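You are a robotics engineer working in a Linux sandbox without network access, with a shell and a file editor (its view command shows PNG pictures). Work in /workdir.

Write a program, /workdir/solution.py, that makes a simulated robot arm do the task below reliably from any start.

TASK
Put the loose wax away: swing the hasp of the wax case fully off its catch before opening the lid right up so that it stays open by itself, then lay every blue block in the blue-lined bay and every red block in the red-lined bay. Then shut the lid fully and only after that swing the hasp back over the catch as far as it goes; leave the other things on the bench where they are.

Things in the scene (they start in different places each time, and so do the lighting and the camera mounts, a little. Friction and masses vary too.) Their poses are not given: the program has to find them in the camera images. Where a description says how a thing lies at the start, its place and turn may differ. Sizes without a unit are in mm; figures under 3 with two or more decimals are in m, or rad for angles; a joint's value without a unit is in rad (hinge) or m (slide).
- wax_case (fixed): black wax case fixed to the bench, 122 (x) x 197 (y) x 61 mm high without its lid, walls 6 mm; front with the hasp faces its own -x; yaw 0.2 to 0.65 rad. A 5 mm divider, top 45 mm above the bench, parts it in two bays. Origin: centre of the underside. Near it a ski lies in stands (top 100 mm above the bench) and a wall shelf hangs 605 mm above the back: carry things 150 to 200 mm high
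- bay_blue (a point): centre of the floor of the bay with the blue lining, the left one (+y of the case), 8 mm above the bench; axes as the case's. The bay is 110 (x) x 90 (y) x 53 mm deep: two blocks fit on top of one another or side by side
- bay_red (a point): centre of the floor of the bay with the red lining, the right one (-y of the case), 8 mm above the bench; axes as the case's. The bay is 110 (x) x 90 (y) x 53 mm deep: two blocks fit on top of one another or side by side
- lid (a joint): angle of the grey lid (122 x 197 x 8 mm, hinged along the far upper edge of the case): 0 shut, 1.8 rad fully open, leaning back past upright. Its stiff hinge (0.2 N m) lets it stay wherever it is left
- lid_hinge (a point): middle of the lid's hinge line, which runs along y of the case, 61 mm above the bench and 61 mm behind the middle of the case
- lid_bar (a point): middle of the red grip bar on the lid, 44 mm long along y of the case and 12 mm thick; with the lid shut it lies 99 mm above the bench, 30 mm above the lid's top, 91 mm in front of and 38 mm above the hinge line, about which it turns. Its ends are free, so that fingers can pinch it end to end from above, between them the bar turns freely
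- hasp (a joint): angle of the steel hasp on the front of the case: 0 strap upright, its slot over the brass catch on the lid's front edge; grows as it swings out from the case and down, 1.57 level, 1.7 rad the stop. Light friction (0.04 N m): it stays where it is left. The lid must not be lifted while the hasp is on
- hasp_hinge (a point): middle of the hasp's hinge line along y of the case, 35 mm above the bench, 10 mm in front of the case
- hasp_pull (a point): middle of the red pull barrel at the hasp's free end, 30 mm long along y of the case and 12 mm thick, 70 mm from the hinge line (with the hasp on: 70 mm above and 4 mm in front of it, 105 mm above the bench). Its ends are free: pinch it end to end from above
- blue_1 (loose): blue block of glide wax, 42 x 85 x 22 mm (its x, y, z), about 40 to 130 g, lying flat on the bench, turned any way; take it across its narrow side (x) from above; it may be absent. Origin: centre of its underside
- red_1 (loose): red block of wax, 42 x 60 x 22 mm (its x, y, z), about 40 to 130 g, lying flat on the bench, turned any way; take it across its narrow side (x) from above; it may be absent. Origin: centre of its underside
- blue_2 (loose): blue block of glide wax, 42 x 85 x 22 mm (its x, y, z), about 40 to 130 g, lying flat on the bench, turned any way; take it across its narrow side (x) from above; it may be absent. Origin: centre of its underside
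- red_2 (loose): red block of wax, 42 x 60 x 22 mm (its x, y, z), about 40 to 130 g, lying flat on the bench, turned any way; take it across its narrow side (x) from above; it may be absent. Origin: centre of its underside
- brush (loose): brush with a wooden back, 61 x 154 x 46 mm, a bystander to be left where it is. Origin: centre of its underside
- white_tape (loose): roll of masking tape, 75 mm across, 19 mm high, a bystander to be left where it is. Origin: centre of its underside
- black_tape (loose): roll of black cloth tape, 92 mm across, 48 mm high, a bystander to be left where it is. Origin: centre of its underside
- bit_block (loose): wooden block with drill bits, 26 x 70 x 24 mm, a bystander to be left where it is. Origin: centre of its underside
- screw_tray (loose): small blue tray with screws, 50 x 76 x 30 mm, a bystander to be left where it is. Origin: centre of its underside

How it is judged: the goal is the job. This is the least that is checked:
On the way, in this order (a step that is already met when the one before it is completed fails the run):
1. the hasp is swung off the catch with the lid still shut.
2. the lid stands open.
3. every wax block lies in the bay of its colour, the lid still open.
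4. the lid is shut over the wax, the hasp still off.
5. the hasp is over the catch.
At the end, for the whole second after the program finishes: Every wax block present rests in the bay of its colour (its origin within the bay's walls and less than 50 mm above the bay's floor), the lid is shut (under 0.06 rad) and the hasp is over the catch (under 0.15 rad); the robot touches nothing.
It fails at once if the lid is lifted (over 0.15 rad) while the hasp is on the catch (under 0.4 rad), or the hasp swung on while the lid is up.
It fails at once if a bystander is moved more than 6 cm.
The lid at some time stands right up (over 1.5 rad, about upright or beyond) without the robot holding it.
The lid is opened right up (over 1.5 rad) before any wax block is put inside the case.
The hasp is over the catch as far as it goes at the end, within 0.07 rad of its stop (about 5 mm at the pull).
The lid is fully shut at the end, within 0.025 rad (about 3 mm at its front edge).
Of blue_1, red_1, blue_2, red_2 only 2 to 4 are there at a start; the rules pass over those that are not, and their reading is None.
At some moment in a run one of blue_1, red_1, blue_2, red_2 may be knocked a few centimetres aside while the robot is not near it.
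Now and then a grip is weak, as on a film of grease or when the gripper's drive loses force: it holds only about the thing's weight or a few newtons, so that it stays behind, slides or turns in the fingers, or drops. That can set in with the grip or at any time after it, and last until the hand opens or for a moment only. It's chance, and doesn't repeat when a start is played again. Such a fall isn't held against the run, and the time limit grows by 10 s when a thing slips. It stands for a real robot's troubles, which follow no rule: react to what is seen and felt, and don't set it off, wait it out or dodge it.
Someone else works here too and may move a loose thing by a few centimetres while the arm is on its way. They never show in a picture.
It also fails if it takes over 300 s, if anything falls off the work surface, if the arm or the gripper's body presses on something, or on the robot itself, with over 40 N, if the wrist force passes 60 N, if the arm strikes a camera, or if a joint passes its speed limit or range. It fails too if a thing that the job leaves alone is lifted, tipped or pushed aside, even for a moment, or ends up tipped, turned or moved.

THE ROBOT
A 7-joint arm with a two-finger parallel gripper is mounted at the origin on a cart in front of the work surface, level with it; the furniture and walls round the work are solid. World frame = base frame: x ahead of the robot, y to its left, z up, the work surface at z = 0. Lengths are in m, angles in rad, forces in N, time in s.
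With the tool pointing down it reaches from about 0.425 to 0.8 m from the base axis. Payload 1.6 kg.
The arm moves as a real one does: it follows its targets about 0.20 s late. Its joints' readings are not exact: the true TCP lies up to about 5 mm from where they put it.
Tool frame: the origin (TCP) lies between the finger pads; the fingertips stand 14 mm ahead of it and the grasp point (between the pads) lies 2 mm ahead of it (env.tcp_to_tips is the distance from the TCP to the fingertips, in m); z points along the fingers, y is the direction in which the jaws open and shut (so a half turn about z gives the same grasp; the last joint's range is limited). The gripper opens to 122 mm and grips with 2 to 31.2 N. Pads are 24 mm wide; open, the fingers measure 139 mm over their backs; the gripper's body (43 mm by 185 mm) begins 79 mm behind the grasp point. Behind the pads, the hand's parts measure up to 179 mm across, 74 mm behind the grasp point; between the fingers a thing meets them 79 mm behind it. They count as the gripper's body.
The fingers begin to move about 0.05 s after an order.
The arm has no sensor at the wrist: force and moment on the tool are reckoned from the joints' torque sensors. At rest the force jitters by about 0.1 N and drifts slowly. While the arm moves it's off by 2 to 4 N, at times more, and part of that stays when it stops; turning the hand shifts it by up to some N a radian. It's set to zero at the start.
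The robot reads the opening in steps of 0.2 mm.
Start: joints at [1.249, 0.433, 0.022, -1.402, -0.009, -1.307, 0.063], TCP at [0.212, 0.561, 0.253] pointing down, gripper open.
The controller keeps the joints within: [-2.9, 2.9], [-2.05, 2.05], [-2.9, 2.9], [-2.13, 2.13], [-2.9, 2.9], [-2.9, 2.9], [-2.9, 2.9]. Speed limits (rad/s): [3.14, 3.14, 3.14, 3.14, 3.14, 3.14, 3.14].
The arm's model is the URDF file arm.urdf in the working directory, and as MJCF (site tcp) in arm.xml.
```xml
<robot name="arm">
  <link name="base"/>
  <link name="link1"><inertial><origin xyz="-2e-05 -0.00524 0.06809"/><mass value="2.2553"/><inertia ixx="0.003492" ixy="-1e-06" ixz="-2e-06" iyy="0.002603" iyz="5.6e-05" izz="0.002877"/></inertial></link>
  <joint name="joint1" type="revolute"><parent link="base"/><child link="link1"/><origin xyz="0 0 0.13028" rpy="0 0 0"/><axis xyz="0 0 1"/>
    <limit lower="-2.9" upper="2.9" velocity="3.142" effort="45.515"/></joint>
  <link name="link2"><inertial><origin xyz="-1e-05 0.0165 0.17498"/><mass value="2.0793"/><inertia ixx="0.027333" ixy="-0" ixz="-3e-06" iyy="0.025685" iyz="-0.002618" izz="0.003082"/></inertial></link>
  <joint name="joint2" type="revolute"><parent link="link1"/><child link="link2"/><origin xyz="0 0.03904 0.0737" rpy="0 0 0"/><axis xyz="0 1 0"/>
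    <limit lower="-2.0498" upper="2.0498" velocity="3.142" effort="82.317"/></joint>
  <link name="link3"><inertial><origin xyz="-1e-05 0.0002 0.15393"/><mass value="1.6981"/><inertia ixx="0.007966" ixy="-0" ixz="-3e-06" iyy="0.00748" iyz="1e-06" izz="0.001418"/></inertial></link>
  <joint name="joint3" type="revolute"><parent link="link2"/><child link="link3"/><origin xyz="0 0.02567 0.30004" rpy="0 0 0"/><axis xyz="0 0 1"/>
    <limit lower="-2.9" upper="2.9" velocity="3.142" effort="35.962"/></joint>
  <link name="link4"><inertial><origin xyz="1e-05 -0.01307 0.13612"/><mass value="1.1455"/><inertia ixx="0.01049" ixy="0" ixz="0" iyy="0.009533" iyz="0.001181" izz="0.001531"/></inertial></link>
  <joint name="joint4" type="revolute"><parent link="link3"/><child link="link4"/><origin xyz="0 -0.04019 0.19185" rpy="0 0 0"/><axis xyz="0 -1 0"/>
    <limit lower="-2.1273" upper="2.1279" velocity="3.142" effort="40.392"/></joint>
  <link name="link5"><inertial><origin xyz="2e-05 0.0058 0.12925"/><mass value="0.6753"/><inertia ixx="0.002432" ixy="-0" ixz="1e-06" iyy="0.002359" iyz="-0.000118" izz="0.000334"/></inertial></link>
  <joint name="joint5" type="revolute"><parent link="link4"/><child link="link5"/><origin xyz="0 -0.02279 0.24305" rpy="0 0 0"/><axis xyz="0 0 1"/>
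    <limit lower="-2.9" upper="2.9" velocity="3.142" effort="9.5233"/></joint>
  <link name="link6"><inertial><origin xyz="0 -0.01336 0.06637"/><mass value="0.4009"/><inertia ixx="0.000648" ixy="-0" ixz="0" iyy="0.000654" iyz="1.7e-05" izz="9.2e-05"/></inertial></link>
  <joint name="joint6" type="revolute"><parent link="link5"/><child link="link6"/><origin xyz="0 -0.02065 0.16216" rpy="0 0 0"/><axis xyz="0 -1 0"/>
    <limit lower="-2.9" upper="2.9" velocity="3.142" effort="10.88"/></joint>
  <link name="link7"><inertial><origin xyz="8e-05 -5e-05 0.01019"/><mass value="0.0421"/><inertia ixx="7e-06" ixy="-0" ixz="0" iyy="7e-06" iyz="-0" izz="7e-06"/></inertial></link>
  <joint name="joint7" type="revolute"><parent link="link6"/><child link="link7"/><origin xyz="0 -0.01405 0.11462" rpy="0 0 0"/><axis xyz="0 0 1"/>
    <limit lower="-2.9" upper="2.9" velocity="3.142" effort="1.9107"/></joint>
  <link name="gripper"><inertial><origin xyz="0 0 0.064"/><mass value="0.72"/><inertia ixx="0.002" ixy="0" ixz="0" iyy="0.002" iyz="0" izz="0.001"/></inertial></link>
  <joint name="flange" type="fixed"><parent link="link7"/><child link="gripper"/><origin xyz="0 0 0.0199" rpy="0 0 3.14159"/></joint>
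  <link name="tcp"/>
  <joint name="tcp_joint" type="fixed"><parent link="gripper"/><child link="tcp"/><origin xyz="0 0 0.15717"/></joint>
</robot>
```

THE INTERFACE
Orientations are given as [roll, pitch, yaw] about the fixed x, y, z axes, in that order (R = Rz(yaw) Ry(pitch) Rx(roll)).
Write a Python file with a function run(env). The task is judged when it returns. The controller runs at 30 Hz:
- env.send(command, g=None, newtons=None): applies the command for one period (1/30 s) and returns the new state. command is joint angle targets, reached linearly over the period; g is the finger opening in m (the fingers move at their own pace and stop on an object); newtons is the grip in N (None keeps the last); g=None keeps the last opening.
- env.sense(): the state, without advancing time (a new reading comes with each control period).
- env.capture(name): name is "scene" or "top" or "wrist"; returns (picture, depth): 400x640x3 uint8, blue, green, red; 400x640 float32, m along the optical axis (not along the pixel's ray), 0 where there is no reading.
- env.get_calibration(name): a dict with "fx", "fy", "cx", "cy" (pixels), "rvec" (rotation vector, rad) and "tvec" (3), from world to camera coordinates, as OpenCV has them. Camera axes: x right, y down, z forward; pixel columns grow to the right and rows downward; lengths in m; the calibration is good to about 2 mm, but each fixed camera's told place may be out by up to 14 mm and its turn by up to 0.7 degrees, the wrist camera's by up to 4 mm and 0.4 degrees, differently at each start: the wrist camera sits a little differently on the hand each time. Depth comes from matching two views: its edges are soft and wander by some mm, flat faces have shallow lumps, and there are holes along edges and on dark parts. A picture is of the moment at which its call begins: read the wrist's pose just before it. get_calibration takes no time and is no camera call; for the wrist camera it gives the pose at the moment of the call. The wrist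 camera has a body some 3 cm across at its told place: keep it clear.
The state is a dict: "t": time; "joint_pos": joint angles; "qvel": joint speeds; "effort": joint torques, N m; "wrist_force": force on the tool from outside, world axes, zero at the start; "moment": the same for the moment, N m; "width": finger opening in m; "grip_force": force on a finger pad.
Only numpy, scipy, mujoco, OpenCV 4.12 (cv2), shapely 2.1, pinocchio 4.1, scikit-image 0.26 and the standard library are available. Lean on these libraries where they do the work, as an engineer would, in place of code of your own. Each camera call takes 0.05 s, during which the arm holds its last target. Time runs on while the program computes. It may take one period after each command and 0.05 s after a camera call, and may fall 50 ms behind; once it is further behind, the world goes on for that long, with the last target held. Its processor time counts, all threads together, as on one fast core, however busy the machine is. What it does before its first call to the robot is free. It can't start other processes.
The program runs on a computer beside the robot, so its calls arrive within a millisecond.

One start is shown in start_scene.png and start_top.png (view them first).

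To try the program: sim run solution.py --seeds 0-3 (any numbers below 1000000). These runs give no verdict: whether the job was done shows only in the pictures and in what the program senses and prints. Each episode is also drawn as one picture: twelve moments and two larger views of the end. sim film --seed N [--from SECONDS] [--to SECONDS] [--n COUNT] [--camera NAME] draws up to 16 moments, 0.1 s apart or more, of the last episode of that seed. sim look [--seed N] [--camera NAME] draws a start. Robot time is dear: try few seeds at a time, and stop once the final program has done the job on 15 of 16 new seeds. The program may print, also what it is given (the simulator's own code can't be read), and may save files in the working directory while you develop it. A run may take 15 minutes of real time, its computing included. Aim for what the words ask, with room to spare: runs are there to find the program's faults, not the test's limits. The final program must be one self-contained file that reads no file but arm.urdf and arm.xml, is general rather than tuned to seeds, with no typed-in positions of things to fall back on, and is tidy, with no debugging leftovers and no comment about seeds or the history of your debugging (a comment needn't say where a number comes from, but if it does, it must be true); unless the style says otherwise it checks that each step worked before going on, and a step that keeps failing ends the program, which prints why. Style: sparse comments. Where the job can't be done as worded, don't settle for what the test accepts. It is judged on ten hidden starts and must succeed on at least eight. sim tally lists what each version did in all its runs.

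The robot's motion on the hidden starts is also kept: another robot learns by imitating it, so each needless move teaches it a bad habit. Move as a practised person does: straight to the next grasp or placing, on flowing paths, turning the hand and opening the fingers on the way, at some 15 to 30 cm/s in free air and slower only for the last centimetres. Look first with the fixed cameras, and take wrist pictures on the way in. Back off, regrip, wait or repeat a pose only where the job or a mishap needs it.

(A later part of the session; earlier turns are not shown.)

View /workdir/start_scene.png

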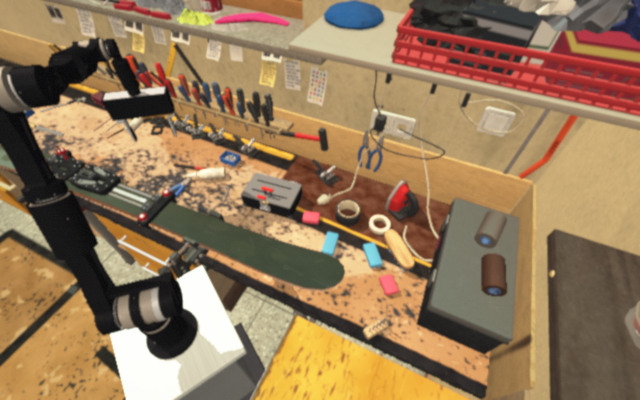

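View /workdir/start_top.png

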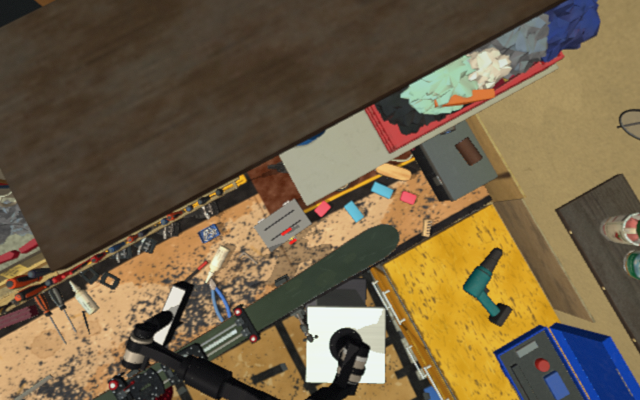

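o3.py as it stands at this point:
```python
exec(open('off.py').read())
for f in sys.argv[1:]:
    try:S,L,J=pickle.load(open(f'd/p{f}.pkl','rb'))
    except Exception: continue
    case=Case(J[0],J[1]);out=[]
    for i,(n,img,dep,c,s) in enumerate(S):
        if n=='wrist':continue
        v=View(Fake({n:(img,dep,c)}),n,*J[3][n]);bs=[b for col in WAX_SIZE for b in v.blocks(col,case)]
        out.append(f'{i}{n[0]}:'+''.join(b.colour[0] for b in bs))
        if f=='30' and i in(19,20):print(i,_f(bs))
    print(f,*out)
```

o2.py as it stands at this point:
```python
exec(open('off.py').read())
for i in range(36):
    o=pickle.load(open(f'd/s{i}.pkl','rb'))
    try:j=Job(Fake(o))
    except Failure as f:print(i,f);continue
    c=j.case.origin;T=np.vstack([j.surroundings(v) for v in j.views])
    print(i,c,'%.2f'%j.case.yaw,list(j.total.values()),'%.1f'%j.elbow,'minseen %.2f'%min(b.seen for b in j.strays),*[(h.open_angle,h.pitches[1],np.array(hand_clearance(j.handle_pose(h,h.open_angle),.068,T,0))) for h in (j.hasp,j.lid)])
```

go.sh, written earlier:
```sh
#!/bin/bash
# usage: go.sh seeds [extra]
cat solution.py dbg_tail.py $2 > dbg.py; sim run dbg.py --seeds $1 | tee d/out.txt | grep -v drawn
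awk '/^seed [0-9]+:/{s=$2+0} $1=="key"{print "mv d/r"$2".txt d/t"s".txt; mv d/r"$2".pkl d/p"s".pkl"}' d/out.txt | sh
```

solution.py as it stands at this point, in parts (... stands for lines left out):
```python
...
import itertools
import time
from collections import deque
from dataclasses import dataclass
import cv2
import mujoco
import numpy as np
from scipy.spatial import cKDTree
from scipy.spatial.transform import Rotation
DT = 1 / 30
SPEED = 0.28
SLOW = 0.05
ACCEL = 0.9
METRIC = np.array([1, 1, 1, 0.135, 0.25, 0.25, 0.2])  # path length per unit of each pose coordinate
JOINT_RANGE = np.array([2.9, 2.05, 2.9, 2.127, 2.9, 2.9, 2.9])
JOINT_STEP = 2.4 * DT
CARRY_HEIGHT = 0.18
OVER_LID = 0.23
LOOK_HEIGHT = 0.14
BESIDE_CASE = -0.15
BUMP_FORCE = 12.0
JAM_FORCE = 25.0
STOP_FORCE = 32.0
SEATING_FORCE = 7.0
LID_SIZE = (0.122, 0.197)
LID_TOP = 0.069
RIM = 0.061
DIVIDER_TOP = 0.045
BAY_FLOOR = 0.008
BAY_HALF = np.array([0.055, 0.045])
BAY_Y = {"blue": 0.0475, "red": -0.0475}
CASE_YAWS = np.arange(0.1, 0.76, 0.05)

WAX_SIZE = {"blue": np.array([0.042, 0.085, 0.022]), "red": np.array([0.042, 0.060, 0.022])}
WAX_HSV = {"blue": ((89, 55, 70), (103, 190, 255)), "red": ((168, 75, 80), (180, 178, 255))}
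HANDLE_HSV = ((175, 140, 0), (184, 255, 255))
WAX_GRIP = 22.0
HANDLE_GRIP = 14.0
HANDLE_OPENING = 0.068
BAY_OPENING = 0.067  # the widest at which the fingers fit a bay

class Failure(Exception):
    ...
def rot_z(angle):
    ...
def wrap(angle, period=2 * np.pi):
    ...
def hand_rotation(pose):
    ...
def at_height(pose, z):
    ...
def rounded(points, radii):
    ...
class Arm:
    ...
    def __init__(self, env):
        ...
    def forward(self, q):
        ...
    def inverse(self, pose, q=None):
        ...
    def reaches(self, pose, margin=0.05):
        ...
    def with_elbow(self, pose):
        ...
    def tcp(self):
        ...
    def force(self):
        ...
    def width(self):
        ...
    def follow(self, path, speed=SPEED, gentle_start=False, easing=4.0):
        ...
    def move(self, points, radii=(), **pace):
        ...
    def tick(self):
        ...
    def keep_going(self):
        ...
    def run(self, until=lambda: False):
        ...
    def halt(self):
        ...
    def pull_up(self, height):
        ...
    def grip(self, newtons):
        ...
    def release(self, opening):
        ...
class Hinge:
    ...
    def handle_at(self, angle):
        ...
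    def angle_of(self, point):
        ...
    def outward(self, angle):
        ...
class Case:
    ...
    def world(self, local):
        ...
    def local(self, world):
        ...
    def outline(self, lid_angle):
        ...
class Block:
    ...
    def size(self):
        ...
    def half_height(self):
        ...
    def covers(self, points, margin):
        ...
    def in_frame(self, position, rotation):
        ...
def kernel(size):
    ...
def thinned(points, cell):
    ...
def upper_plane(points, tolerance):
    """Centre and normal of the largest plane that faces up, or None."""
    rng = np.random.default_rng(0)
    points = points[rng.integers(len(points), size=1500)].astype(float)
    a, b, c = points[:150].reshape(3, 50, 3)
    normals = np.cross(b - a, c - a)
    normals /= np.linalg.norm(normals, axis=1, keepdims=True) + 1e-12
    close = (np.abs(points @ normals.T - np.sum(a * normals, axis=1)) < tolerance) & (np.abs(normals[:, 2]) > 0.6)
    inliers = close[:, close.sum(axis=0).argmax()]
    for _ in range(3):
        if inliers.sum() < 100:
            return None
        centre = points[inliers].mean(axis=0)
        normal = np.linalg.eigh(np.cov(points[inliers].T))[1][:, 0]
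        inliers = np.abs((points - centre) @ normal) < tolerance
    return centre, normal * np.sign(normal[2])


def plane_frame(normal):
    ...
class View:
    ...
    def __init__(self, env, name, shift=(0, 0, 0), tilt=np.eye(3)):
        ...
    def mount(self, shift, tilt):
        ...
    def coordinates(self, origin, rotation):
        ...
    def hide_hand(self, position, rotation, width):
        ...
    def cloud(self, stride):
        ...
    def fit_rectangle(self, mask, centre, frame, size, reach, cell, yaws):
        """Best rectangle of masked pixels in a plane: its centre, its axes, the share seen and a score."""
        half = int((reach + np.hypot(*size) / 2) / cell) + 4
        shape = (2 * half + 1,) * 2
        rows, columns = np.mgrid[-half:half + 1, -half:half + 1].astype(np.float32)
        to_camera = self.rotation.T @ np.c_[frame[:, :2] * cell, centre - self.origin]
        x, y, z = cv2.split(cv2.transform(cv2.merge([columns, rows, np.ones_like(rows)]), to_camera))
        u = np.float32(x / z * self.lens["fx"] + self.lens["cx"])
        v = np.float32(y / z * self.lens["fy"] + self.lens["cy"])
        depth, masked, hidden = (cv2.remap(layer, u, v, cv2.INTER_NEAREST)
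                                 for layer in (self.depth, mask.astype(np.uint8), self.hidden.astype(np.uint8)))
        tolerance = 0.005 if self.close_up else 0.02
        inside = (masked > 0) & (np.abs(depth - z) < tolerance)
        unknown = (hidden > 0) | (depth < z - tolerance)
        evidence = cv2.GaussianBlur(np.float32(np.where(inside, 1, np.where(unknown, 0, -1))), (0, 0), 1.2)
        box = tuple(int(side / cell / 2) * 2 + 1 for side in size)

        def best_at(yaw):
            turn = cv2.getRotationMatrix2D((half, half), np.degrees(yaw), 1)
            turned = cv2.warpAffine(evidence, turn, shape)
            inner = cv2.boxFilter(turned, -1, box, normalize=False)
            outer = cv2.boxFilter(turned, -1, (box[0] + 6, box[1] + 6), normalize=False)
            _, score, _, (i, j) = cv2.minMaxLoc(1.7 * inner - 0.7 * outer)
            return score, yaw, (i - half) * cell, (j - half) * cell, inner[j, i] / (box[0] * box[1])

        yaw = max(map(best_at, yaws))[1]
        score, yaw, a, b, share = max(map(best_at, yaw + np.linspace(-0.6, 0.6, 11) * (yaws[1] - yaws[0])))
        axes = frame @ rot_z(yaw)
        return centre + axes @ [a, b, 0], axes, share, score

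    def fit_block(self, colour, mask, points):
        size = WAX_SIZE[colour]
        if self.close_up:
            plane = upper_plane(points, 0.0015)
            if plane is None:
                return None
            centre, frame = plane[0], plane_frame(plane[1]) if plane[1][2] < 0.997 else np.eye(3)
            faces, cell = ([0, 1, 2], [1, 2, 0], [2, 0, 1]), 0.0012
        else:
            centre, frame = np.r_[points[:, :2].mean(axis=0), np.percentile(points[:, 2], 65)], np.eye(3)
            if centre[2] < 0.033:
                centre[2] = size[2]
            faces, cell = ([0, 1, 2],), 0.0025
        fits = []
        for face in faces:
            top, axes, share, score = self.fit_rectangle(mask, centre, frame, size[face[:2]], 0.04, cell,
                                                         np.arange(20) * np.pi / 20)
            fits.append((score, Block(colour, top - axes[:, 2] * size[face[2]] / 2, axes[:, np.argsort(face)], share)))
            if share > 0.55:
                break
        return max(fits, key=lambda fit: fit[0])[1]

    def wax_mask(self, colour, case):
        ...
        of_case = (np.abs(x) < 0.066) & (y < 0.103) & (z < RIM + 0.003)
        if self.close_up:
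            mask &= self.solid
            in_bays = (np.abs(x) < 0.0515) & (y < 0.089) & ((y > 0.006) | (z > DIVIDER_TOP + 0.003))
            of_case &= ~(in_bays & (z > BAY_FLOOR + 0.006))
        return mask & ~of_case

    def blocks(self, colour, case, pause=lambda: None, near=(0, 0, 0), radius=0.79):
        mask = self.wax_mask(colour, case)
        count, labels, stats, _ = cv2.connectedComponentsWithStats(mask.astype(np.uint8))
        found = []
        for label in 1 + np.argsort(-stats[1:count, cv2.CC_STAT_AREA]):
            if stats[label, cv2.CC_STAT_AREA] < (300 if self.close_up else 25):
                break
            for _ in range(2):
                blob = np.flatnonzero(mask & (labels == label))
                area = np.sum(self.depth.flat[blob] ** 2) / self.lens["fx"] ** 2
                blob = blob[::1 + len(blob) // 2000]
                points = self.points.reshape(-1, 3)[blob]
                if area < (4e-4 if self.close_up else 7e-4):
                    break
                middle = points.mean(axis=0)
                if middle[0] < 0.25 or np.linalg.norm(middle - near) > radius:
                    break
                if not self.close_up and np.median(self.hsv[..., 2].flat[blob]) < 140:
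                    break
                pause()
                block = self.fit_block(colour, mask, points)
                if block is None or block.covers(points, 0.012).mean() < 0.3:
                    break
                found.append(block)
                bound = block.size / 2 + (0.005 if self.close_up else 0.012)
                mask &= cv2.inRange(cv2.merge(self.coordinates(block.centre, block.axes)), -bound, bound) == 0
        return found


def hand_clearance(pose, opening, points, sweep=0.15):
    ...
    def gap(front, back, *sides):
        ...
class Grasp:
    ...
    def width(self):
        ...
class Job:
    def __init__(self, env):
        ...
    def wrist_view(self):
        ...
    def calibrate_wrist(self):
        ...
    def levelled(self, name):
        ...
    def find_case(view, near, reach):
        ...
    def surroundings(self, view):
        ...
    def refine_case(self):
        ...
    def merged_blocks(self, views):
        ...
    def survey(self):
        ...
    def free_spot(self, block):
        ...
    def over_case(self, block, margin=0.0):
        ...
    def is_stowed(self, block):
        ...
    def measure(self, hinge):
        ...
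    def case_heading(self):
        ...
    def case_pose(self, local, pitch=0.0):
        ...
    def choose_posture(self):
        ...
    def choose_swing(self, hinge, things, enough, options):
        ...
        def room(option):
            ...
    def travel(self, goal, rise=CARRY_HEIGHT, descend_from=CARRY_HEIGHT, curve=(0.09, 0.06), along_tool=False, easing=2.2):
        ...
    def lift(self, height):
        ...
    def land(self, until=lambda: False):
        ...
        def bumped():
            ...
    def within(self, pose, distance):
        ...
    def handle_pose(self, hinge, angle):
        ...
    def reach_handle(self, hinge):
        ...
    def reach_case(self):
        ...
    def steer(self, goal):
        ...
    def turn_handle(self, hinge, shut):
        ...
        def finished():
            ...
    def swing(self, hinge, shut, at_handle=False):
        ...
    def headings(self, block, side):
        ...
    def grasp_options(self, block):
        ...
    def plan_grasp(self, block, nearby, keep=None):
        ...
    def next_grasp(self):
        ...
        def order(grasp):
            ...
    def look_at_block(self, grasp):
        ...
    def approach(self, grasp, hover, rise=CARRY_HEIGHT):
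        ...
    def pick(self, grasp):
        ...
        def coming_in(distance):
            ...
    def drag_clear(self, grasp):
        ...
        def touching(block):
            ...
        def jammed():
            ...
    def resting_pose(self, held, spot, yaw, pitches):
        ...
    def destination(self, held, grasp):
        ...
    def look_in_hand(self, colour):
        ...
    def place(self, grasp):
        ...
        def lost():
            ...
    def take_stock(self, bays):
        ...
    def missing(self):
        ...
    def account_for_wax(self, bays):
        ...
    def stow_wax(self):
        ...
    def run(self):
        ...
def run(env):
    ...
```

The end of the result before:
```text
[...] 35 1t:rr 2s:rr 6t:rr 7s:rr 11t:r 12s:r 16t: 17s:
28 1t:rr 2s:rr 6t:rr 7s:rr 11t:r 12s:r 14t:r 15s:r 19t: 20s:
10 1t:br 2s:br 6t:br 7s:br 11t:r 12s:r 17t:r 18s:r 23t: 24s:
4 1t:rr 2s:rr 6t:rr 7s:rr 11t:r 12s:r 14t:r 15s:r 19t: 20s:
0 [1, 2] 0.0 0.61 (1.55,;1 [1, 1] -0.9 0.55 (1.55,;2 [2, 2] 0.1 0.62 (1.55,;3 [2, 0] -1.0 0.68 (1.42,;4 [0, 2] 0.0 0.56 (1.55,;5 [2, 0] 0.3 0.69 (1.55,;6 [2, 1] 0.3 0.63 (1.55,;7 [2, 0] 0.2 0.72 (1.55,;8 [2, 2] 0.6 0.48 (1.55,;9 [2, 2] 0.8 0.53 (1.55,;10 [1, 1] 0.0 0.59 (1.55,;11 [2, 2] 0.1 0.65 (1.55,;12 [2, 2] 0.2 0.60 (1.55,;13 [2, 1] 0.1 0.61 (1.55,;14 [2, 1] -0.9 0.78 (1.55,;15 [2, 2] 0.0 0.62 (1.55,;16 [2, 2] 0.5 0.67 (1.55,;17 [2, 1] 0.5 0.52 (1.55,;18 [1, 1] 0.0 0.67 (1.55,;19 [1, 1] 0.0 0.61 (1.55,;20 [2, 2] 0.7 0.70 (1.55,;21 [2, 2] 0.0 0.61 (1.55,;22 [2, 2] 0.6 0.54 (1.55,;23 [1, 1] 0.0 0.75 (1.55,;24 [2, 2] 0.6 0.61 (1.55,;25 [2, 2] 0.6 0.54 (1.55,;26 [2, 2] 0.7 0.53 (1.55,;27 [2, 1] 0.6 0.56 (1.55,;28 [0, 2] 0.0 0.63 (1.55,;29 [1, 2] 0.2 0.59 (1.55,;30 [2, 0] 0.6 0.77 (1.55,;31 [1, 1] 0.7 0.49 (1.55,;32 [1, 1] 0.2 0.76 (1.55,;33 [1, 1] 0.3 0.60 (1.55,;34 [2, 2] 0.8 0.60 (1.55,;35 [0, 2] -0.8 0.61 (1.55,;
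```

```bash
cd /workdir; cat > o4.py <<'E'
exec(open('off.py').read())
S,L,J=pickle.load(open(f'd/p8.pkl','rb'));case=Case(J[0],J[1])
for i in (1,12):
    n,img,dep,c,s=S[i];v=View(Fake({n:(img,dep,c)}),n,*J[3][n]);m=v.wax_mask('blue',case);N,l=cv2.connectedComponents(m.astype('u1'))
    for k in range(1,N):
        P=v.points[l==k]
        if len(P)>20:b=v.fit_block('blue',m,P);print(i,len(P),P.mean(0),np.median(v.hsv[l==k],0),_f(b),b.covers(P,.012).mean())
E
python o4.py; grep -n "def blocks" -A32 solution.py
```

```text
1 191 [ 0.571 -0.174  0.017] [ 93. 115. 232.] B(blue [ 0.56  -0.269  0.011] yaw -1.69 n [0. 0. 1.] seen 0.81) 0.02617801047120419
1 199 [ 0.56  -0.262  0.021] [ 93. 115. 232.] B(blue [ 0.571 -0.167  0.011] yaw -1.77 n [0. 0. 1.] seen 0.78) 0.010050251256281407
12 195 [ 0.571 -0.173  0.019] [ 93. 113. 237.] B(blue [ 0.56  -0.268  0.011] yaw -1.69 n [0. 0. 1.] seen 0.79) 0.02564102564102564
12 198 [ 0.56  -0.262  0.02 ] [ 93.  113.  236.5] B(blue [ 0.571 -0.168  0.011] yaw -1.77 n [0. 0. 1.] seen 0.77) 0.005050505050505051
435:    def blocks(self, colour, case, pause=lambda: None, near=(0, 0, 0), radius=0.79):
436-        mask = self.wax_mask(colour, case)
437-        count, labels, stats, _ = cv2.connectedComponentsWithStats(mask.astype(np.uint8))
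438-        found = []
439-        for label in 1 + np.argsort(-stats[1:count, cv2.CC_STAT_AREA]):
440-            if stats[label, cv2.CC_STAT_AREA] < (300 if self.close_up else 25):
441-                break
442-            for _ in range(2):
443-                blob = np.flatnonzero(mask & (labels == label))
444-                area = np.sum(self.depth.flat[blob] ** 2) / self.lens["fx"] ** 2
445-                blob = blob[::1 + len(blob) // 2000]
446-                points = self.points.reshape(-1, 3)[blob]
447-                if area < (4e-4 if self.close_up else 7e-4):
448-                    break
449-                middle = points.mean(axis=0)
450-                if middle[0] < 0.25 or np.linalg.norm(middle - near) > radius:
451-                    break
452-                if not self.close_up and np.median(self.hsv[..., 2].flat[blob]) < 140:
453-                    break
454-                pause()
455-                block = self.fit_block(colour, mask, points)
456-                if block is None or block.covers(points, 0.012).mean() < 0.3:
457-                    break
458-                found.append(block)
459-                bound = block.size / 2 + (0.005 if self.close_up else 0.012)
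460-                mask &= cv2.inRange(cv2.merge(self.coordinates(block.centre, block.axes)), -bound, bound) == 0
461-        return found
462-
463-
464-def hand_clearance(pose, opening, points, sweep=0.15):
465-    """Least gap to the points of the fingers, and of the rest of the hand, swept back along the tool axis."""
466-    x, y, z = ((points - pose[:3]) @ hand_rotation(pose)).T
467-
```

```bash
cd /workdir; python - <<'E'
exec(open('ed.py').read())
R("if block is None or block.covers(points, 0.012).mean() < 0.3:","if block is None or (block.seen < 0.45 and block.covers(points, 0.012).mean() < 0.3):")
R("            for _ in range(2):\n                blob","            for _ in range(3):\n                blob")
R("cv2.minMaxLoc(1.7 * inner - 0.7 * outer)","cv2.minMaxLoc(1.7 * inner - 0.7 * outer, in_reach)")
R("        box = tuple(","        in_reach = np.uint8(np.hypot(rows, columns) * cell <= reach)\n        box = tuple(")
R("size[face[:2]], 0.04, cell","size[face[:2]], 0.048, cell")
R("(89, 55, 70)","(87, 55, 70)");R("middle[0] < 0.25","middle[0] < 0.3")
W()
E
python o3.py 8 9 14 24;python o2.py | awk '{print $1,$7,$8}' | tr '\n' ';'; sed -n '1,50p;/^class Job/,$p' solution.py
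```

```bash
cd /workdir; ./go.sh 6,11,15,17,21,34
```

```text
8 1t:bbrr 2s:bbr 6t:bbrr 7s:bbr 12t:bbr 13s:bb 17t:br 18s:br 22t:b 23s:b 29t: 30s:
9 1t:bbrr 2s:bbrr 6t:bbrr 7s:bbrr 12t:brr 13s:brr 17t:rr 18s:rr 22t:r 23s:r 27t: 28s:r 32t: 33s:
14 1t:bbr 2s:bbr 6t:bbr 7s:bbr 11t:br 12s:br 16t:b 17s:b 21t: 22s:
24 1t:bbrr 2s:bbrr 6t:bbrr 7s:bbrr 11t:brr 12s:brr 16t:bbr 17s:bbr 21t:br 22s:br 26t:r 27s:r 32t: 33s:
0 [1, 2];1 [1, 1];2 [2, 2];3 [2, 0];4 [0, 2];5 [2, 0];6 [2, 1];7 [2, 0];8 [2, 2];9 [2, 2];10 [1, 1];11 [2, 2];12 [2, 2];13 [2, 1];14 [2, 1];15 [2, 2];16 [2, 2];17 [2, 1];18 [1, 1];19 [1, 1];20 [2, 2];21 [2, 2];22 [2, 2];23 [1, 1];24 [2, 2];25 [2, 2];26 [2, 2];27 [2, 1];28 [0, 2];29 [1, 2];30 [2, 0];31 [1, 1];32 [1, 1];33 [1, 1];34 [2, 2];35 [0, 2];"""Puts the loose wax blocks into the wax case, then shuts and latches it.

A hand pose is [x, y, z, yaw, pitch, roll, elbow]: pitch and roll are zero with the
fingers pointing down, and elbow is the angle of joint 3.
"""
import itertools
import time
from collections import deque
from dataclasses import dataclass

import cv2
import mujoco
import numpy as np
from scipy.spatial import cKDTree
from scipy.spatial.transform import Rotation

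DT = 1 / 30
SPEED = 0.28
SLOW = 0.05
ACCEL = 0.9
METRIC = np.array([1, 1, 1, 0.135, 0.25, 0.25, 0.2])  # path length per unit of each pose coordinate
JOINT_RANGE = np.array([2.9, 2.05, 2.9, 2.127, 2.9, 2.9, 2.9])
JOINT_STEP = 2.4 * DT
CARRY_HEIGHT = 0.18
OVER_LID = 0.23
LOOK_HEIGHT = 0.14
BESIDE_CASE = -0.15
BUMP_FORCE = 12.0
JAM_FORCE = 25.0
STOP_FORCE = 32.0
SEATING_FORCE = 7.0

LID_SIZE = (0.122, 0.197)
LID_TOP = 0.069
RIM = 0.061
DIVIDER_TOP = 0.045
BAY_FLOOR = 0.008
BAY_HALF = np.array([0.055, 0.045])
BAY_Y = {"blue": 0.0475, "red": -0.0475}
CASE_YAWS = np.arange(0.1, 0.76, 0.05)

WAX_SIZE = {"blue": np.array([0.042, 0.085, 0.022]), "red": np.array([0.042, 0.060, 0.022])}
WAX_HSV = {"blue": ((87, 55, 70), (103, 190, 255)), "red": ((168, 75, 80), (180, 178, 255))}
HANDLE_HSV = ((175, 140, 0), (184, 255, 255))
WAX_GRIP = 22.0
HANDLE_GRIP = 14.0
HANDLE_OPENING = 0.068
BAY_OPENING = 0.067  # the widest at which the fingers fit a bay


class Job:
    def __init__(self, env):
        cv2.setNumThreads(1)
        self.env = env
        self.arm = Arm(env)
        self.hasp = Hinge("hasp", (-0.071, 0.035), (-0.004, 0.070), 1, 0.030, (0, 0, 0.001), 0.025)
        self.lid = Hinge("lid", (0.061, RIM), (-0.091, 0.038), -1, 0.044, (0.004, 0, 0.001), 0.015)
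        self.mounts = {}
        self.stowed = dict.fromkeys(WAX_SIZE, 0)
        self.uppermost = {}
        self.missed = []
        self.wrist_shift = np.zeros(3)
        self.calibrate_wrist()
        top, scene = self.levelled("top"), self.levelled("scene")
        self.case = self.find_case(top, np.array([0.4, 0, LID_TOP]), 0.55)
        self.mounts["scene"][0] += self.case.origin - self.find_case(scene, self.case.world([0, 0, LID_TOP]), 0.05).origin
        scene.mount(*self.mounts["scene"])
        self.views = [top, scene]
        self.strays = self.merged_blocks(self.views)
        self.total = {colour: sum(b.colour == colour for b in self.strays) for colour in WAX_SIZE}
        things = np.vstack([self.surroundings(view) for view in self.views])
        self.furniture = things[things[:, 2] > 0.06]
        self.wrist_turn, self.elbow = self.choose_posture()
        self.choose_swing(self.hasp, things, 0.012, [(angle, (lean + 0.2, lean)) for angle in (1.55, 1.42)
                                                     for lean in (-0.2, -0.3, -0.4, -0.5)])
        self.choose_swing(self.lid, things, 0.018, [(1.78, (0, 0.08)), (1.74, (0, 0.18)),
                                                    (1.69, (0, 0.25)), (1.64, (0, 0.31))])

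    # Seeing

    def wrist_view(self):
        state = self.env.sense()
        position, rotation = self.arm.forward(state["joint_pos"])
        view = View(self.env, "wrist", rotation @ self.wrist_shift)
        self.arm.tick()
        view.hide_hand(position, rotation, state["width"])
        return view

    def calibrate_wrist(self):
        """Corrects the wrist camera's place from where it sees the finger pads."""
        view = View(self.env, "wrist")
        near = (view.depth > 0) & (view.depth < 0.2)
        x, y, z = (c[near] for c in view.coordinates(*self.arm.forward(self.arm.state["joint_pos"])))
        pad = (y > 0) & (z > -0.012) & (z < 0.005)
        if pad.sum() < 100:
            raise Failure("the wrist camera does not see the fingers")
        face = np.median(y[pad & (np.abs(x) < 0.006)])
        tip = np.percentile(z[(np.abs(y - face) < 0.001) & (np.abs(x) < 0.007) & (z > 0)], 95)
        shift = [0.012 - np.percentile(x[pad], 90), self.arm.width / 2 - face, self.env.tcp_to_tips - 0.001 - tip]
        self.wrist_shift = np.clip(shift, -0.008, 0.008)

    def levelled(self, name):
        """First picture of a fixed camera, corrected so that the bench lies at z = 0."""
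        view = View(self.env, name)
        points = view.cloud(2)
        bench = (np.abs(points[:, 2]) < 0.03) & (points[:, 0] > 0.4) & (np.hypot(*points.T[:2]) < 0.8)
        centre, normal = upper_plane(points[bench], 0.007)
        tilt = plane_frame(normal).T
        self.mounts[name] = [np.r_[centre[:2], 0] - tilt @ centre, tilt]
        view.mount(*self.mounts[name])
        return view

    @staticmethod
    def find_case(view, near, reach):
        grey = view.hsv[..., 1] < 90
        centre, axes, share, _ = view.fit_rectangle(grey, near, np.eye(3), LID_SIZE, reach, 0.004, CASE_YAWS)
        if share < 0.4:
            raise Failure("the wax case is not to be seen")
        return Case(centre - [0, 0, LID_TOP], np.arctan2(axes[1, 0], axes[0, 0]))

    def surroundings(self, view):
        points = view.cloud(1)
        points = points[(points[:, 2] > 0.025) & (points[:, 2] < 0.55) & (np.hypot(*points.T[:2]) < 0.95)]
        off_case = np.any(np.abs(self.case.local(points)[:, :2]) > [0.11, 0.13], axis=1)
        off_robot = (points[:, 0] > 0.35) | (points[:, 2] < 0.15)
        return thinned(points[off_case & off_robot & (points[:, 0] > 0.15)], 0.01)

    def refine_case(self):
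        """Locates the shut case with the wrist camera and ties the fixed cameras to it."""
        view = self.wrist_view()
        x, y, z = view.coordinates(self.case.origin, rot_z(self.case.yaw))
        lid = view.solid & (np.abs(x) < 0.045) & (np.abs(y) < 0.08) & (np.abs(z - LID_TOP) < 0.012)
        if lid.sum() < 2000:
            raise Failure("the wrist camera does not see the lid")
        near = np.r_[self.case.origin[:2], np.median(view.points[lid][:, 2])]
        self.arm.keep_going()
        centre, axes, share, _ = view.fit_rectangle(~view.hidden, near, np.eye(3), LID_SIZE, 0.03, 0.001,
                                                    self.case.yaw + np.linspace(-0.08, 0.08, 5))
        if share < 0.5:
            raise Failure("the wrist camera does not see enough of the lid")
        error = centre - self.case.world([0, 0, LID_TOP])
        self.case = Case(self.case.origin + error, np.arctan2(axes[1, 0], axes[0, 0]))
        for mount in self.mounts.values():
            mount[0] += error
        self.furniture = np.vstack([self.furniture + error, self.case.outline(self.lid.open_angle)])

    def merged_blocks(self, views):
        found = [b for view in views for colour in WAX_SIZE for b in view.blocks(colour, self.case, self.arm.keep_going)]
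        merged = []
        for block in sorted(found, key=lambda b: -b.seen):
            alike = [b for b in merged if b.colour == block.colour]
            if len(alike) < 2 and not any(b.covers(block.centre, 0.016) for b in alike) and not self.over_case(block):
                merged.append(block)
        return merged

    def survey(self):
        """Wax outside the case, as the fixed cameras see it now."""
        self.views = []
        for name, mount in self.mounts.items():
            self.views.append(View(self.env, name, *mount))
            self.arm.tick()
        return self.merged_blocks(self.views)

    def free_spot(self, block):
        """A roomy place on the bench, not far from where the block lay."""
        points = np.vstack([view.cloud(2) for view in self.views])
        reach = np.hypot(*points.T[:2])
        height = points[:, 2] - self.case.origin[2]
        spots = thinned(points[(np.abs(height) < 0.004) & (reach > 0.52) & (reach < 0.66) & (points[:, 0] > 0.4)], 0.015)
        things = points[(np.abs(height) > 0.013) & (height < 0.3) & (reach < 0.8) & ~block.covers(points, 0.015)]
        room = cKDTree(things[:, :2]).query(spots[:, :2], k=[3])[0][:, 0]
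        best = np.argmax(np.minimum(room, 0.1) - 0.08 * np.linalg.norm(spots - block.centre, axis=1))
        return np.r_[spots[best, :2], self.case.origin[2] + 0.003]

    def over_case(self, block, margin=0.0):
        return bool(np.all(np.abs(self.case.local(block.centre)[:2]) < np.divide(LID_SIZE, 2) + margin))

    def is_stowed(self, block):
        x, y, z = self.case.local(block.centre)
        inside = np.all(np.abs([x, y - BAY_Y[block.colour]]) < BAY_HALF - 0.008)
        leaves_room = abs(block.axes[2, 2]) > 0.98 or self.stowed[block.colour] + 1 >= self.total[block.colour]
        return inside and leaves_room and z + block.half_height < RIM - 0.002

    def measure(self, hinge):
        """The angle of the hasp or lid in a wrist picture, or None."""
        view = self.wrist_view()
        if hinge is self.hasp:
            points = self.case.local(view.points[view.solid & (cv2.inRange(view.hsv, *HANDLE_HSV) > 0)])
            rays = points - self.case.local(view.origin)
            points = points + 0.005 * rays / np.linalg.norm(rays, axis=1, keepdims=True)  # from surface to axis
            on_arc = np.abs(np.hypot(*(points[:, ::2] - hinge.pivot).T) - np.hypot(*hinge.handle)) < 0.009
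            pull = points[on_arc & (np.abs(points[:, 1]) < 0.012) & (points[:, 0] < hinge.pivot[0] + 0.012)]
            return hinge.angle_of(np.median(pull, axis=0)) if len(pull) > 40 else None
        points = self.case.local(view.cloud(3))
        points = points[(np.abs(points[:, 1]) > 0.04) & (np.abs(points[:, 1]) < 0.09) & (points[:, 2] > RIM + 0.003)]
        x, z = (points[:, ::2] - hinge.pivot).T
        radius = np.hypot(x, z)
        on_lid = (radius > 0.05) & (radius < 0.118)
        if on_lid.sum() < 40:
            return None
        angles = np.arctan2(z, -x)[on_lid]
        eye_x, eye_z = self.case.local(view.origin)[::2] - hinge.pivot
        if np.arctan2(eye_z, -eye_x) > np.median(angles):  # the outer face is the one in sight
            angles -= np.arcsin((LID_TOP - RIM) / radius[on_lid])
        return np.median(angles)

    # Moving

    @property
    def case_heading(self):
        """Yaw of the hand at the case: jaws along the hinges, the wrist camera away from the lid."""
        return self.case.yaw + self.wrist_turn * np.pi

    def case_pose(self, local, pitch=0.0):
        return np.r_[self.case.world(local), self.case_heading, pitch, 0, self.elbow]

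    def choose_posture(self):
        """The way to turn the hand, and the least swing of the elbow, that keep joint 7 in range at the case."""
        spots = self.case.world([[0, y, CARRY_HEIGHT] for y in BAY_Y.values()] + [[0.12, 0, OVER_LID], [-0.03, 0, 0.17]])
        for elbow, turn in itertools.product(np.arange(0, 1.35, 0.1), (-1, 1)):
            if all(self.arm.reaches(np.r_[spot, self.case.yaw + turn * np.pi, 0, 0, turn * elbow], 0.07) for spot in spots):
                return turn, turn * elbow
        raise Failure("the case is out of reach")

    def choose_swing(self, hinge, things, enough, options):
        """Takes the first (open angle, pitches) that leaves the hand room, or else the roomiest."""
        things = things[np.linalg.norm(things[:, :2] - self.case.origin[:2], axis=1) < 0.35]

        def room(option):
            hinge.open_angle, hinge.pitches = option
            poses = [self.handle_pose(hinge, angle) for angle in np.linspace(0, hinge.open_angle, 5)]
            poses += [at_height(poses[-1], poses[-1][2] + rise) for rise in (0.04, 0.08)]
            if not all(self.arm.reaches(pose, 0.06) for pose in poses):
                return -np.inf
            return min(enough, *(min(hand_clearance(pose, HANDLE_OPENING, things, 0)) for pose in poses))

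        best = max(options, key=room)
        if room(best) == -np.inf:
            raise Failure(f"the {hinge.name} is out of reach")
        hinge.open_angle, hinge.pitches = best

    def travel(self, goal, rise=CARRY_HEIGHT, descend_from=CARRY_HEIGHT, curve=(0.09, 0.06), along_tool=False, easing=2.2):
        """Queues a path up, across and down to the goal."""
        ends = self.case.local(np.array([self.arm.pose[:3], goal[:3]]))
        if ends[:, 1].min() > BESIDE_CASE and abs(goal[3] - self.arm.pose[3]) > 0.7:  # turning beside the open lid
            rise = descend_from = OVER_LID - 0.015
        axis = hand_rotation(goal)[:, 2] if along_tool else np.array([0, 0, -1])
        above = np.r_[goal[:3] + axis * (descend_from - goal[2]) / axis[2], goal[3:]]
        points, radii = [], []
        if self.arm.pose[2] < rise - 0.005:
            points, radii = [at_height(self.arm.pose, rise)], [(min(0.06, 0.4 * (rise - self.arm.pose[2])), curve[0])]
        a, b = self.case.local(self.arm.pose[:3]), self.case.local(above[:3])
        if (a[1] - BESIDE_CASE) * (b[1] - BESIDE_CASE) < 0:  # pass in front of the open lid's end
            passing = self.arm.pose + (above - self.arm.pose) * (a[1] - BESIDE_CASE) / (a[1] - b[1])
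            limit = 0.03 if rise >= OVER_LID else -0.025
            if self.case.local(passing[:3])[0] > limit or rise >= OVER_LID:
                x = min(self.case.local(passing[:3])[0], limit)
                points.append(np.r_[self.case.world([x, BESIDE_CASE, (rise + descend_from) / 2]), passing[3:]])
                radii.append((0.06, 0.06))
        self.arm.move([*points, above, goal], [*radii, curve], gentle_start=not self.arm.queue, easing=easing)

    def lift(self, height):
        if self.arm.pose[2] < height:
            self.arm.move([at_height(self.arm.pose, height)], gentle_start=True)

    def land(self, until=lambda: False):
        """Runs the queued path to its end or until the condition holds; a bump stops it and gives False."""
        arm = self.arm
        history = deque([arm.force], maxlen=25)

        def bumped():
            history.append(arm.force)
            return np.linalg.norm(arm.force - np.median(history, axis=0)) > BUMP_FORCE

        if arm.run(lambda: until() or bumped()) and not until():
            arm.halt()
            return False
        return True

    def within(self, pose, distance):
        return np.linalg.norm(self.arm.tcp - pose[:3]) < distance

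    # Hasp and lid

    def handle_pose(self, hinge, angle):
        pitch = np.interp(angle, (0, hinge.open_angle), hinge.pitches)
        return self.case_pose(hinge.handle_at(angle) + hinge.grip_offset, pitch)

    def reach_handle(self, hinge):
< truncated lines 294-412 >
...nalg.norm((grasp.pose - keep) * METRIC)
        best = None
        for grasp in sorted(options, key=lambda g: g.cost):
            if best and grasp.cost >= best.cost:
                break
            self.arm.keep_going()
            fingers, body = hand_clearance(grasp.pose, grasp.opening, points)
            x, y, z = ((apart - grasp.pose[:3]) @ hand_rotation(grasp.pose)).T
            between = np.sum((np.abs(x) < 0.012) & (np.abs(y) < grasp.opening / 2) & (z < 0.012))
            grasp.free = fingers > -0.001 and body > 0.003 and between < 3
            grasp.cost += 600 * max(0.006 - fingers, 0) + 300 * max(0.018 - body, 0) + 15 * (not grasp.free)
            if best is None or grasp.cost < best.cost:
                grasp.pose = self.arm.with_elbow(grasp.pose)
                best = best if grasp.pose is None else grasp
        return best

    def next_grasp(self):
        grid = np.array(list(itertools.product(np.linspace(-0.5, 0.5, 9), np.linspace(-0.5, 0.5, 15), (-0.5, 0.5))))
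        wax = np.vstack([b.centre + grid * b.size @ b.axes.T for b in self.strays])
        grasps = [grasp for block in self.strays if (grasp := self.plan_grasp(block, wax))]
        if not grasps:
            raise Failure("a wax block lies out of reach")

        def order(grasp):
            misses = sum(block.covers(grasp.block.centre, 0.01) for block in self.missed)
            effort = grasp.cost + 8 * np.linalg.norm(grasp.block.centre - self.arm.pose[:3])
            return not self.over_case(grasp.block), misses // 2, effort

        return min(grasps, key=order)

    def look_at_block(self, grasp):
        """The grasp planned afresh from a wrist picture, or None if the block is not there."""
        view = self.wrist_view()
        blocks = [b for b in view.blocks(grasp.block.colour, self.case, self.arm.keep_going)
                  if np.linalg.norm(b.centre - grasp.block.centre) < 0.09 and not self.is_stowed(b)]
        if not blocks:
            return None
        block = min(blocks, key=lambda b: np.linalg.norm(b.centre - grasp.block.centre))
        self.arm.keep_going()
        points = view.cloud(3)
        points = points[points[:, 2] > block.centre[2] - block.half_height + 0.007]
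        return self.plan_grasp(block, thinned(points, 0.004), grasp.pose)

    def approach(self, grasp, hover, rise=CARRY_HEIGHT):
        """Queues the way to a grasp; from close by, the hand need only be hover above it."""
        pose, goal = self.arm.pose, grasp.pose
        by_case = self.over_case(grasp.block, 0.06)
        easing = 1.1 if by_case or grasp.opening < grasp.width + 0.015 else 2.2
        if np.linalg.norm(goal[:2] - pose[:2]) < 0.07 and abs(goal[3] - pose[3]) < 0.5:
            lowest = max(goal[2] + hover, RIM + 0.04 if by_case else 0)
            rise = max(pose[2], lowest)
            self.travel(goal, rise, max(rise - 0.03, lowest), (0.03, 0.015), along_tool=True, easing=easing)
        else:
            self.travel(goal, rise, max(CARRY_HEIGHT, goal[2] + 0.06), along_tool=True, easing=easing)

    def pick(self, grasp):
        """Goes to a block, correcting on the way in, and grips it.

        Returns the grasp made, one that is not free if the block is boxed in, or None after a miss.
        """
        arm = self.arm
        x, y, _ = self.case.local(arm.pose[:3])
        self.approach(grasp, 0.1, OVER_LID if x > 0.07 and y > -0.11 else CARRY_HEIGHT)
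        arm.run(lambda: arm.tcp[2] > 0.09)
        arm.opening = grasp.opening

        def coming_in(distance):
            sinking = not arm.queue or arm.queue[0][2] < arm.pose[2]
            return sinking and self.within(grasp.pose, distance) and abs(arm.pose[3] - grasp.pose[3]) < 0.2

        for distance in (0.155, 0.09, 0.07, 0.07):
            if not self.land(lambda: coming_in(distance)):
                return None
            fresh = self.look_at_block(grasp)
            if fresh is None:
                return None
            change = np.linalg.norm((fresh.pose - grasp.pose) * METRIC)
            if not fresh.free:
                arm.pull_up(LOOK_HEIGHT)
                return fresh
            grasp, arm.opening = fresh, fresh.opening
            if change > 0.004 + 0.7 * max(arm.pose[2] - grasp.pose[2] - 0.035, 0):
                self.approach(grasp, 0.045)
                continue
            self.steer(grasp.pose)
            if grasp.opening < grasp.width + 0.015:
                arm.follow(list(arm.queue), easing=1.1)
            if grasp.block.seen > 0.5:
                break
        if not self.land() and not self.within(grasp.pose, 0.007):
            return None
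        return grasp if abs(arm.grip(WAX_GRIP) - grasp.width) < 0.006 else None

    def drag_clear(self, grasp):
        """Looks closely at a boxed-in block and, if need be, draws it into the open with shut fingertips."""
        arm = self.arm
        by_case = self.over_case(grasp.block, 0.06)
        bearing = np.arctan2(grasp.block.centre[1], grasp.block.centre[0])

        def touching(block):
            yaws = [self.case_heading] if by_case else bearing + np.arange(-2.4, 2.5, 0.3)
            reach_to_top = np.min(block.size / 2 / (np.abs(block.axes[2]) + 1e-6))
            poses = [arm.with_elbow(np.r_[block.centre + [0, 0, reach_to_top + 0.014], yaw, 0, 0, self.elbow]) for yaw in yaws]
            return max(((min(0.02, hand_clearance(pose, 0, self.furniture)[1]), pose) for pose in poses if pose is not None),
                       key=lambda option: option[0] - 0.001 * abs(option[1][3] - arm.pose[3]), default=(0, None))

        room, pose = touching(grasp.block)
        if room <= 0:
            return
        self.travel(at_height(pose, LOOK_HEIGHT))
        arm.run(lambda: arm.tcp[2] > 0.09)
        arm.opening = 0.08
        grasp = self.look_at_block(grasp) if self.land() else None
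        if grasp is None or grasp.free:
            return
        block = grasp.block
        room, pose = touching(block)
        if room <= 0:
            return
        print(f"drawing the {block.colour} block into the open")
        side = np.sign(self.case.local(block.centre)[1])
        target = self.case.world([-0.008, side * BAY_Y["blue"], 0]) if self.over_case(block) else self.free_spot(block)
        pull = (target - block.centre) * [1, 1, 0]
        arm.opening = 0.0
        arm.move([at_height(pose, LOOK_HEIGHT), at_height(pose, pose[2] + 0.012)], [(0.02, 0.02)])
        if not self.land():
            return
        rest = arm.force[2]
        arm.move([at_height(pose, pose[2] - 0.006)], speed=0.025)
        arm.run(lambda: arm.force[2] - rest > 4)
        arm.halt()
        arm.move([arm.pose + np.r_[pull * min(1, 0.045 / np.linalg.norm(pull)), 0, 0, 0, 0]], speed=SLOW)

        def jammed():
            arm.give[2] += 5e-5 * (arm.force[2] - rest - SEATING_FORCE)
            return np.linalg.norm(arm.force) > JAM_FORCE

        arm.run(jammed)
        arm.halt()

    def resting_pose(self, held, spot, yaw, pitches):
        """The hand pose that stands the held block on a spot, as flat as the range of pitch allows."""
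        on_edge = abs(held.axes[1, 2]) > 0.7
        up = held.axes[:, np.abs(held.axes[2]).argmax() if on_edge else 2]
        level = wrap(np.arctan2(up[0], up[2]), np.pi)
        roll = np.clip(np.arcsin(up[1]) * np.sign(up[2]), -0.1, 0.1)
        roll *= abs(held.axes[1, 0])  # held end to end, the fingers have no room to lean
        for ease in (1, 0.7, 0.35, 0):
            pose = np.r_[spot, yaw, ease * np.clip(level, *pitches), ease * roll, self.elbow]
            rotation = hand_rotation(pose)
            pose[:3] -= rotation @ held.centre
            pose[2] += np.abs(rotation[2] @ held.axes) @ held.size / 2
            pose[2] = max(pose[2], spot[2] + 0.002 + 0.014 * np.cos(pose[4]) + 0.012 * abs(np.sin(pose[4])))
            roomy = ease == 0 or hand_clearance(pose, 0.06, self.furniture)[1] > 0.01
            if roomy and (pose := self.arm.with_elbow(pose)) is not None:
                return pose, abs(level - pose[4])
        return None, np.inf

    def destination(self, held, grasp):
        """Where to put the held block: in its bay or, if it is held awkwardly, flat on the bench first."""
        spot = np.array([0, BAY_Y[held.colour], BAY_FLOOR])
        if below := self.uppermost.get(held.colour):
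            x, y, z = self.case.local(below.centre)
            slack = np.array([0.006, (BAY_OPENING - grasp.width) / 4])
            spot = np.r_[np.clip([x, y], spot[:2] - slack, spot[:2] + slack), z + below.half_height]
        pose, slant = self.resting_pose(held, self.case.world(spot), self.case_heading, (-0.35, 0.4))
        if grasp.side != 2 and grasp.width < BAY_OPENING and slant < 0.6:
            return pose, True
        spot = self.free_spot(grasp.block)
        bearing = np.arctan2(spot[1], spot[0])
        options = [self.resting_pose(held, spot, bearing + turn, (-0.65, 0.65)) for turn in np.arange(-2.4, 2.5, 0.4)]
        return min(((pose, slant) for pose, slant in options if pose is not None),
                   key=lambda option: 3 * option[1] + 0.2 * abs(option[0][3] - self.arm.pose[3])
                   + 300 * max(0.02 - hand_clearance(option[0], 0.11, self.furniture)[1], 0))[0], False

    def look_in_hand(self, colour):
        view = self.wrist_view()
        blocks = view.blocks(colour, self.case, self.arm.keep_going, view.hand[0], 0.055)
        return next((b.in_frame(*view.hand) for b in blocks if b.seen > 0.35), None)

    def place(self, grasp):
        """Carries the gripped block off and lets it go. Returns whether that was in its bay."""
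        arm = self.arm
        held = grasp.block.in_frame(*arm.forward(arm.state["joint_pos"]))
        held.centre[1] = 0
        goal, in_bay = self.destination(held, grasp)

        def lost():
            return arm.width < grasp.width - 0.008

        easing = 1.1 if grasp.side else 2.2
        self.travel(goal, easing=easing)
        arm.run(lambda: lost() or arm.tcp[2] > 0.14)
        arm.run(lambda: lost() or self.within(goal, 0.16))
        for retry in (False, True):
            if lost():
                break
            seen = self.look_in_hand(held.colour)
            if seen and (np.linalg.norm(seen.centre - held.centre) > 0.005 or abs(seen.axes[:, 2] @ held.axes[:, 2]) < 0.995):
                print(f"the {held.colour} block has shifted in the fingers")
                held = seen
                goal, in_bay = self.destination(held, grasp)
                height = max(arm.pose[2], 0.13) if in_bay else CARRY_HEIGHT
                self.travel(goal, height, height, (0.03, 0.03), easing=easing)
            elif retry:
                arm.move([goal], easing=1.0)
            if self.land(lost) or self.within(goal, 0.008) or retry:
                break
            arm.move([at_height(goal, 0.14)])
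            arm.run(lost)
        if lost():
            print(f"the {held.colour} block has slipped out of the fingers")
            arm.opening = grasp.width + 0.016
            arm.pull_up(LOOK_HEIGHT)
            return False
        arm.release(min(grasp.width + 0.016, BAY_OPENING) if in_bay else grasp.width + 0.016)
        return in_bay

    def take_stock(self, bays):
        """Lists the wax still to be put away, and counts what lies in the bays in the wrist camera's sight."""
        view = self.wrist_view()
        if self.arm.pose[2] < LOOK_HEIGHT - 0.005:
            self.lift(CARRY_HEIGHT)
        self.strays = self.survey()
        for colour in WAX_SIZE:
            blocks = [b for b in view.blocks(colour, self.case, self.arm.keep_going) if b.seen > 0.3]
            stowed = [b for b in blocks if self.is_stowed(b)]
            for block in blocks:
                if block not in stowed and (self.over_case(block) or block.seen > 0.45):
                    others = [b for b in self.strays if b.colour != colour or not block.covers(b.centre, 0.016)]
                    self.strays = others + [block]
            if stowed and colour in bays:
                top = self.uppermost[colour] = max(stowed, key=lambda b: b.centre[2])
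                stacked = self.case.local(top.centre)[2] > BAY_FLOOR + 0.026
                self.stowed[colour] = max(self.stowed[colour], len(stowed), 2 if stacked else 1)

    def missing(self):
        return [c for c in WAX_SIZE if self.stowed[c] + sum(b.colour == c for b in self.strays) < self.total[c]]

    def account_for_wax(self, bays):
        """Takes stock; if a block is unaccounted for, looks into the case and then along the way to it."""
        self.take_stock(bays)
        for spot, in_sight in (([0, 0, 0.17], tuple(BAY_Y)), ([-0.02, -0.2, 0.2], ()), ([-0.08, 0.1, 0.22], ())):
            if self.missing():
                goal = self.case_pose(spot)
                self.travel(goal, CARRY_HEIGHT, goal[2])
                self.arm.run(lambda: self.arm.tcp[2] > 0.1)
                self.arm.opening = 0.12
                self.arm.run()
                self.take_stock(in_sight)
        if self.missing():
            raise Failure(f"a {self.missing()[0]} block is nowhere to be seen")
        for colour in WAX_SIZE:
            self.total[colour] = max(self.total[colour], self.stowed[colour])

    def stow_wax(self):
        self.lift(OVER_LID)
        self.strays = self.survey() or self.strays
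        for _ in range(18):
            if not self.strays:
                print(f"in the case: {self.stowed['blue']} blue, {self.stowed['red']} red")
                return
            planned = self.next_grasp()
            grasp = self.pick(planned) if planned.free else planned
            if grasp and grasp.free:
                self.account_for_wax((grasp.block.colour,) if self.place(grasp) else ())
                continue
            self.missed.append(planned.block)
            if len(self.missed) == 6:
                raise Failure(f"a {planned.block.colour} block cannot be gripped")
            if grasp:
                print(f"there is no room for the fingers round the {grasp.block.colour} block")
                self.drag_clear(grasp)
            else:
                print(f"the grasp of the {planned.block.colour} block did not come off")
                self.arm.release(self.arm.opening or max(self.arm.width + 0.004, 0.05))
            self.arm.pull_up(LOOK_HEIGHT)
            self.arm.release(HANDLE_OPENING)
            self.account_for_wax(())
        raise Failure("the wax does not stay in its bays")

    def run(self):
        self.swing(self.hasp, shut=False, at_handle=self.reach_case())
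        self.swing(self.lid, shut=False)
        self.stow_wax()
        self.swing(self.lid, shut=True)
        self.swing(self.hasp, shut=True)
        self.arm.move([at_height(self.arm.pose, 0.17)])
        self.arm.run()


def run(env):
    try:
        Job(env).run()
        print("done: the wax is put away and the case is latched")
    except Failure as failure:
        print(f"stopped: {failure}")
```

```text
seed 6: ran (44.55 s)
  peaks (forces smoothed over 0.04 s; joint_speed as a share of its limit): {'wrist_N': 10.19, 'joint_speed': 0.55}; upsets: ['blue_1 knocked at 21.8 s']
  printed:
    hasp at 1.514 rad
    lid at 1.647 rad
    in the case: 2 blue, 1 red
    lid at 0.007 rad
    hasp at -0.016 rad
    DONE
    key 103756
seed 11: ran (54.23 s, 0.09 s of it while the program computed)
  peaks (forces smoothed over 0.04 s; joint_speed as a share of its limit): {'wrist_N': 11.98, 'joint_speed': 0.55}; upsets: ['blue_2 knocked at 25.6 s']
  printed:
    hasp at 1.532 rad
    lid at 1.786 rad
    there is no room for the fingers round the blue block
    in the case: 2 blue, 2 red
    lid at 0.007 rad
    hasp at -0.028 rad
    DONE
    key 127558
seed 15: ran (53.87 s)
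  peaks (forces smoothed over 0.04 s; joint_speed as a share of its limit): {'wrist_N': 10.58, 'joint_speed': 0.57}; upsets: ['blue_2 knocked at 37.6 s']
  printed:
    hasp at 1.526 rad
    lid at 1.650 rad
    the red block has slipped out of the fingers
    in the case: 2 blue, 2 red
    lid at -0.003 rad
    hasp at -0.005 rad
    DONE
    key 146523
seed 17: ran (44.76 s, 0.07 s of it while the program computed)
  peaks (forces smoothed over 0.04 s; joint_speed as a share of its limit): {'wrist_N': 10.83, 'joint_speed': 0.57}
  printed:
    hasp at 1.517 rad
    lid at 1.792 rad
    in the case: 2 blue, 1 red
    lid at -0.005 rad
    hasp at -0.023 rad
    DONE
    key 154401
seed 21: ran (55.78 s)
  peaks (forces smoothed over 0.04 s; joint_speed as a share of its limit): {'wrist_N': 12.84, 'joint_speed': 0.59}; upsets: ['blue_1 knocked at 44.6 s']
  printed:
    hasp at 1.518 rad
    lid at 1.652 rad
    the blue block has shifted in the fingers
    in the case: 2 blue, 2 red
    lid at 0.019 rad
    lid at 0.005 rad
    hasp at -0.020 rad
    DONE
    key 117788
seed 34: ran (50.87 s)
  peaks (forces smoothed over 0.04 s; joint_speed as a share of its limit): {'wrist_N': 10.42, 'joint_speed': 0.53}
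  printed:
    hasp at 1.522 rad
    lid at 1.789 rad
    in the case: 2 blue, 2 red
    lid at -0.000 rad
    hasp at -0.022 rad
    DONE
    key 129401
6 run
```

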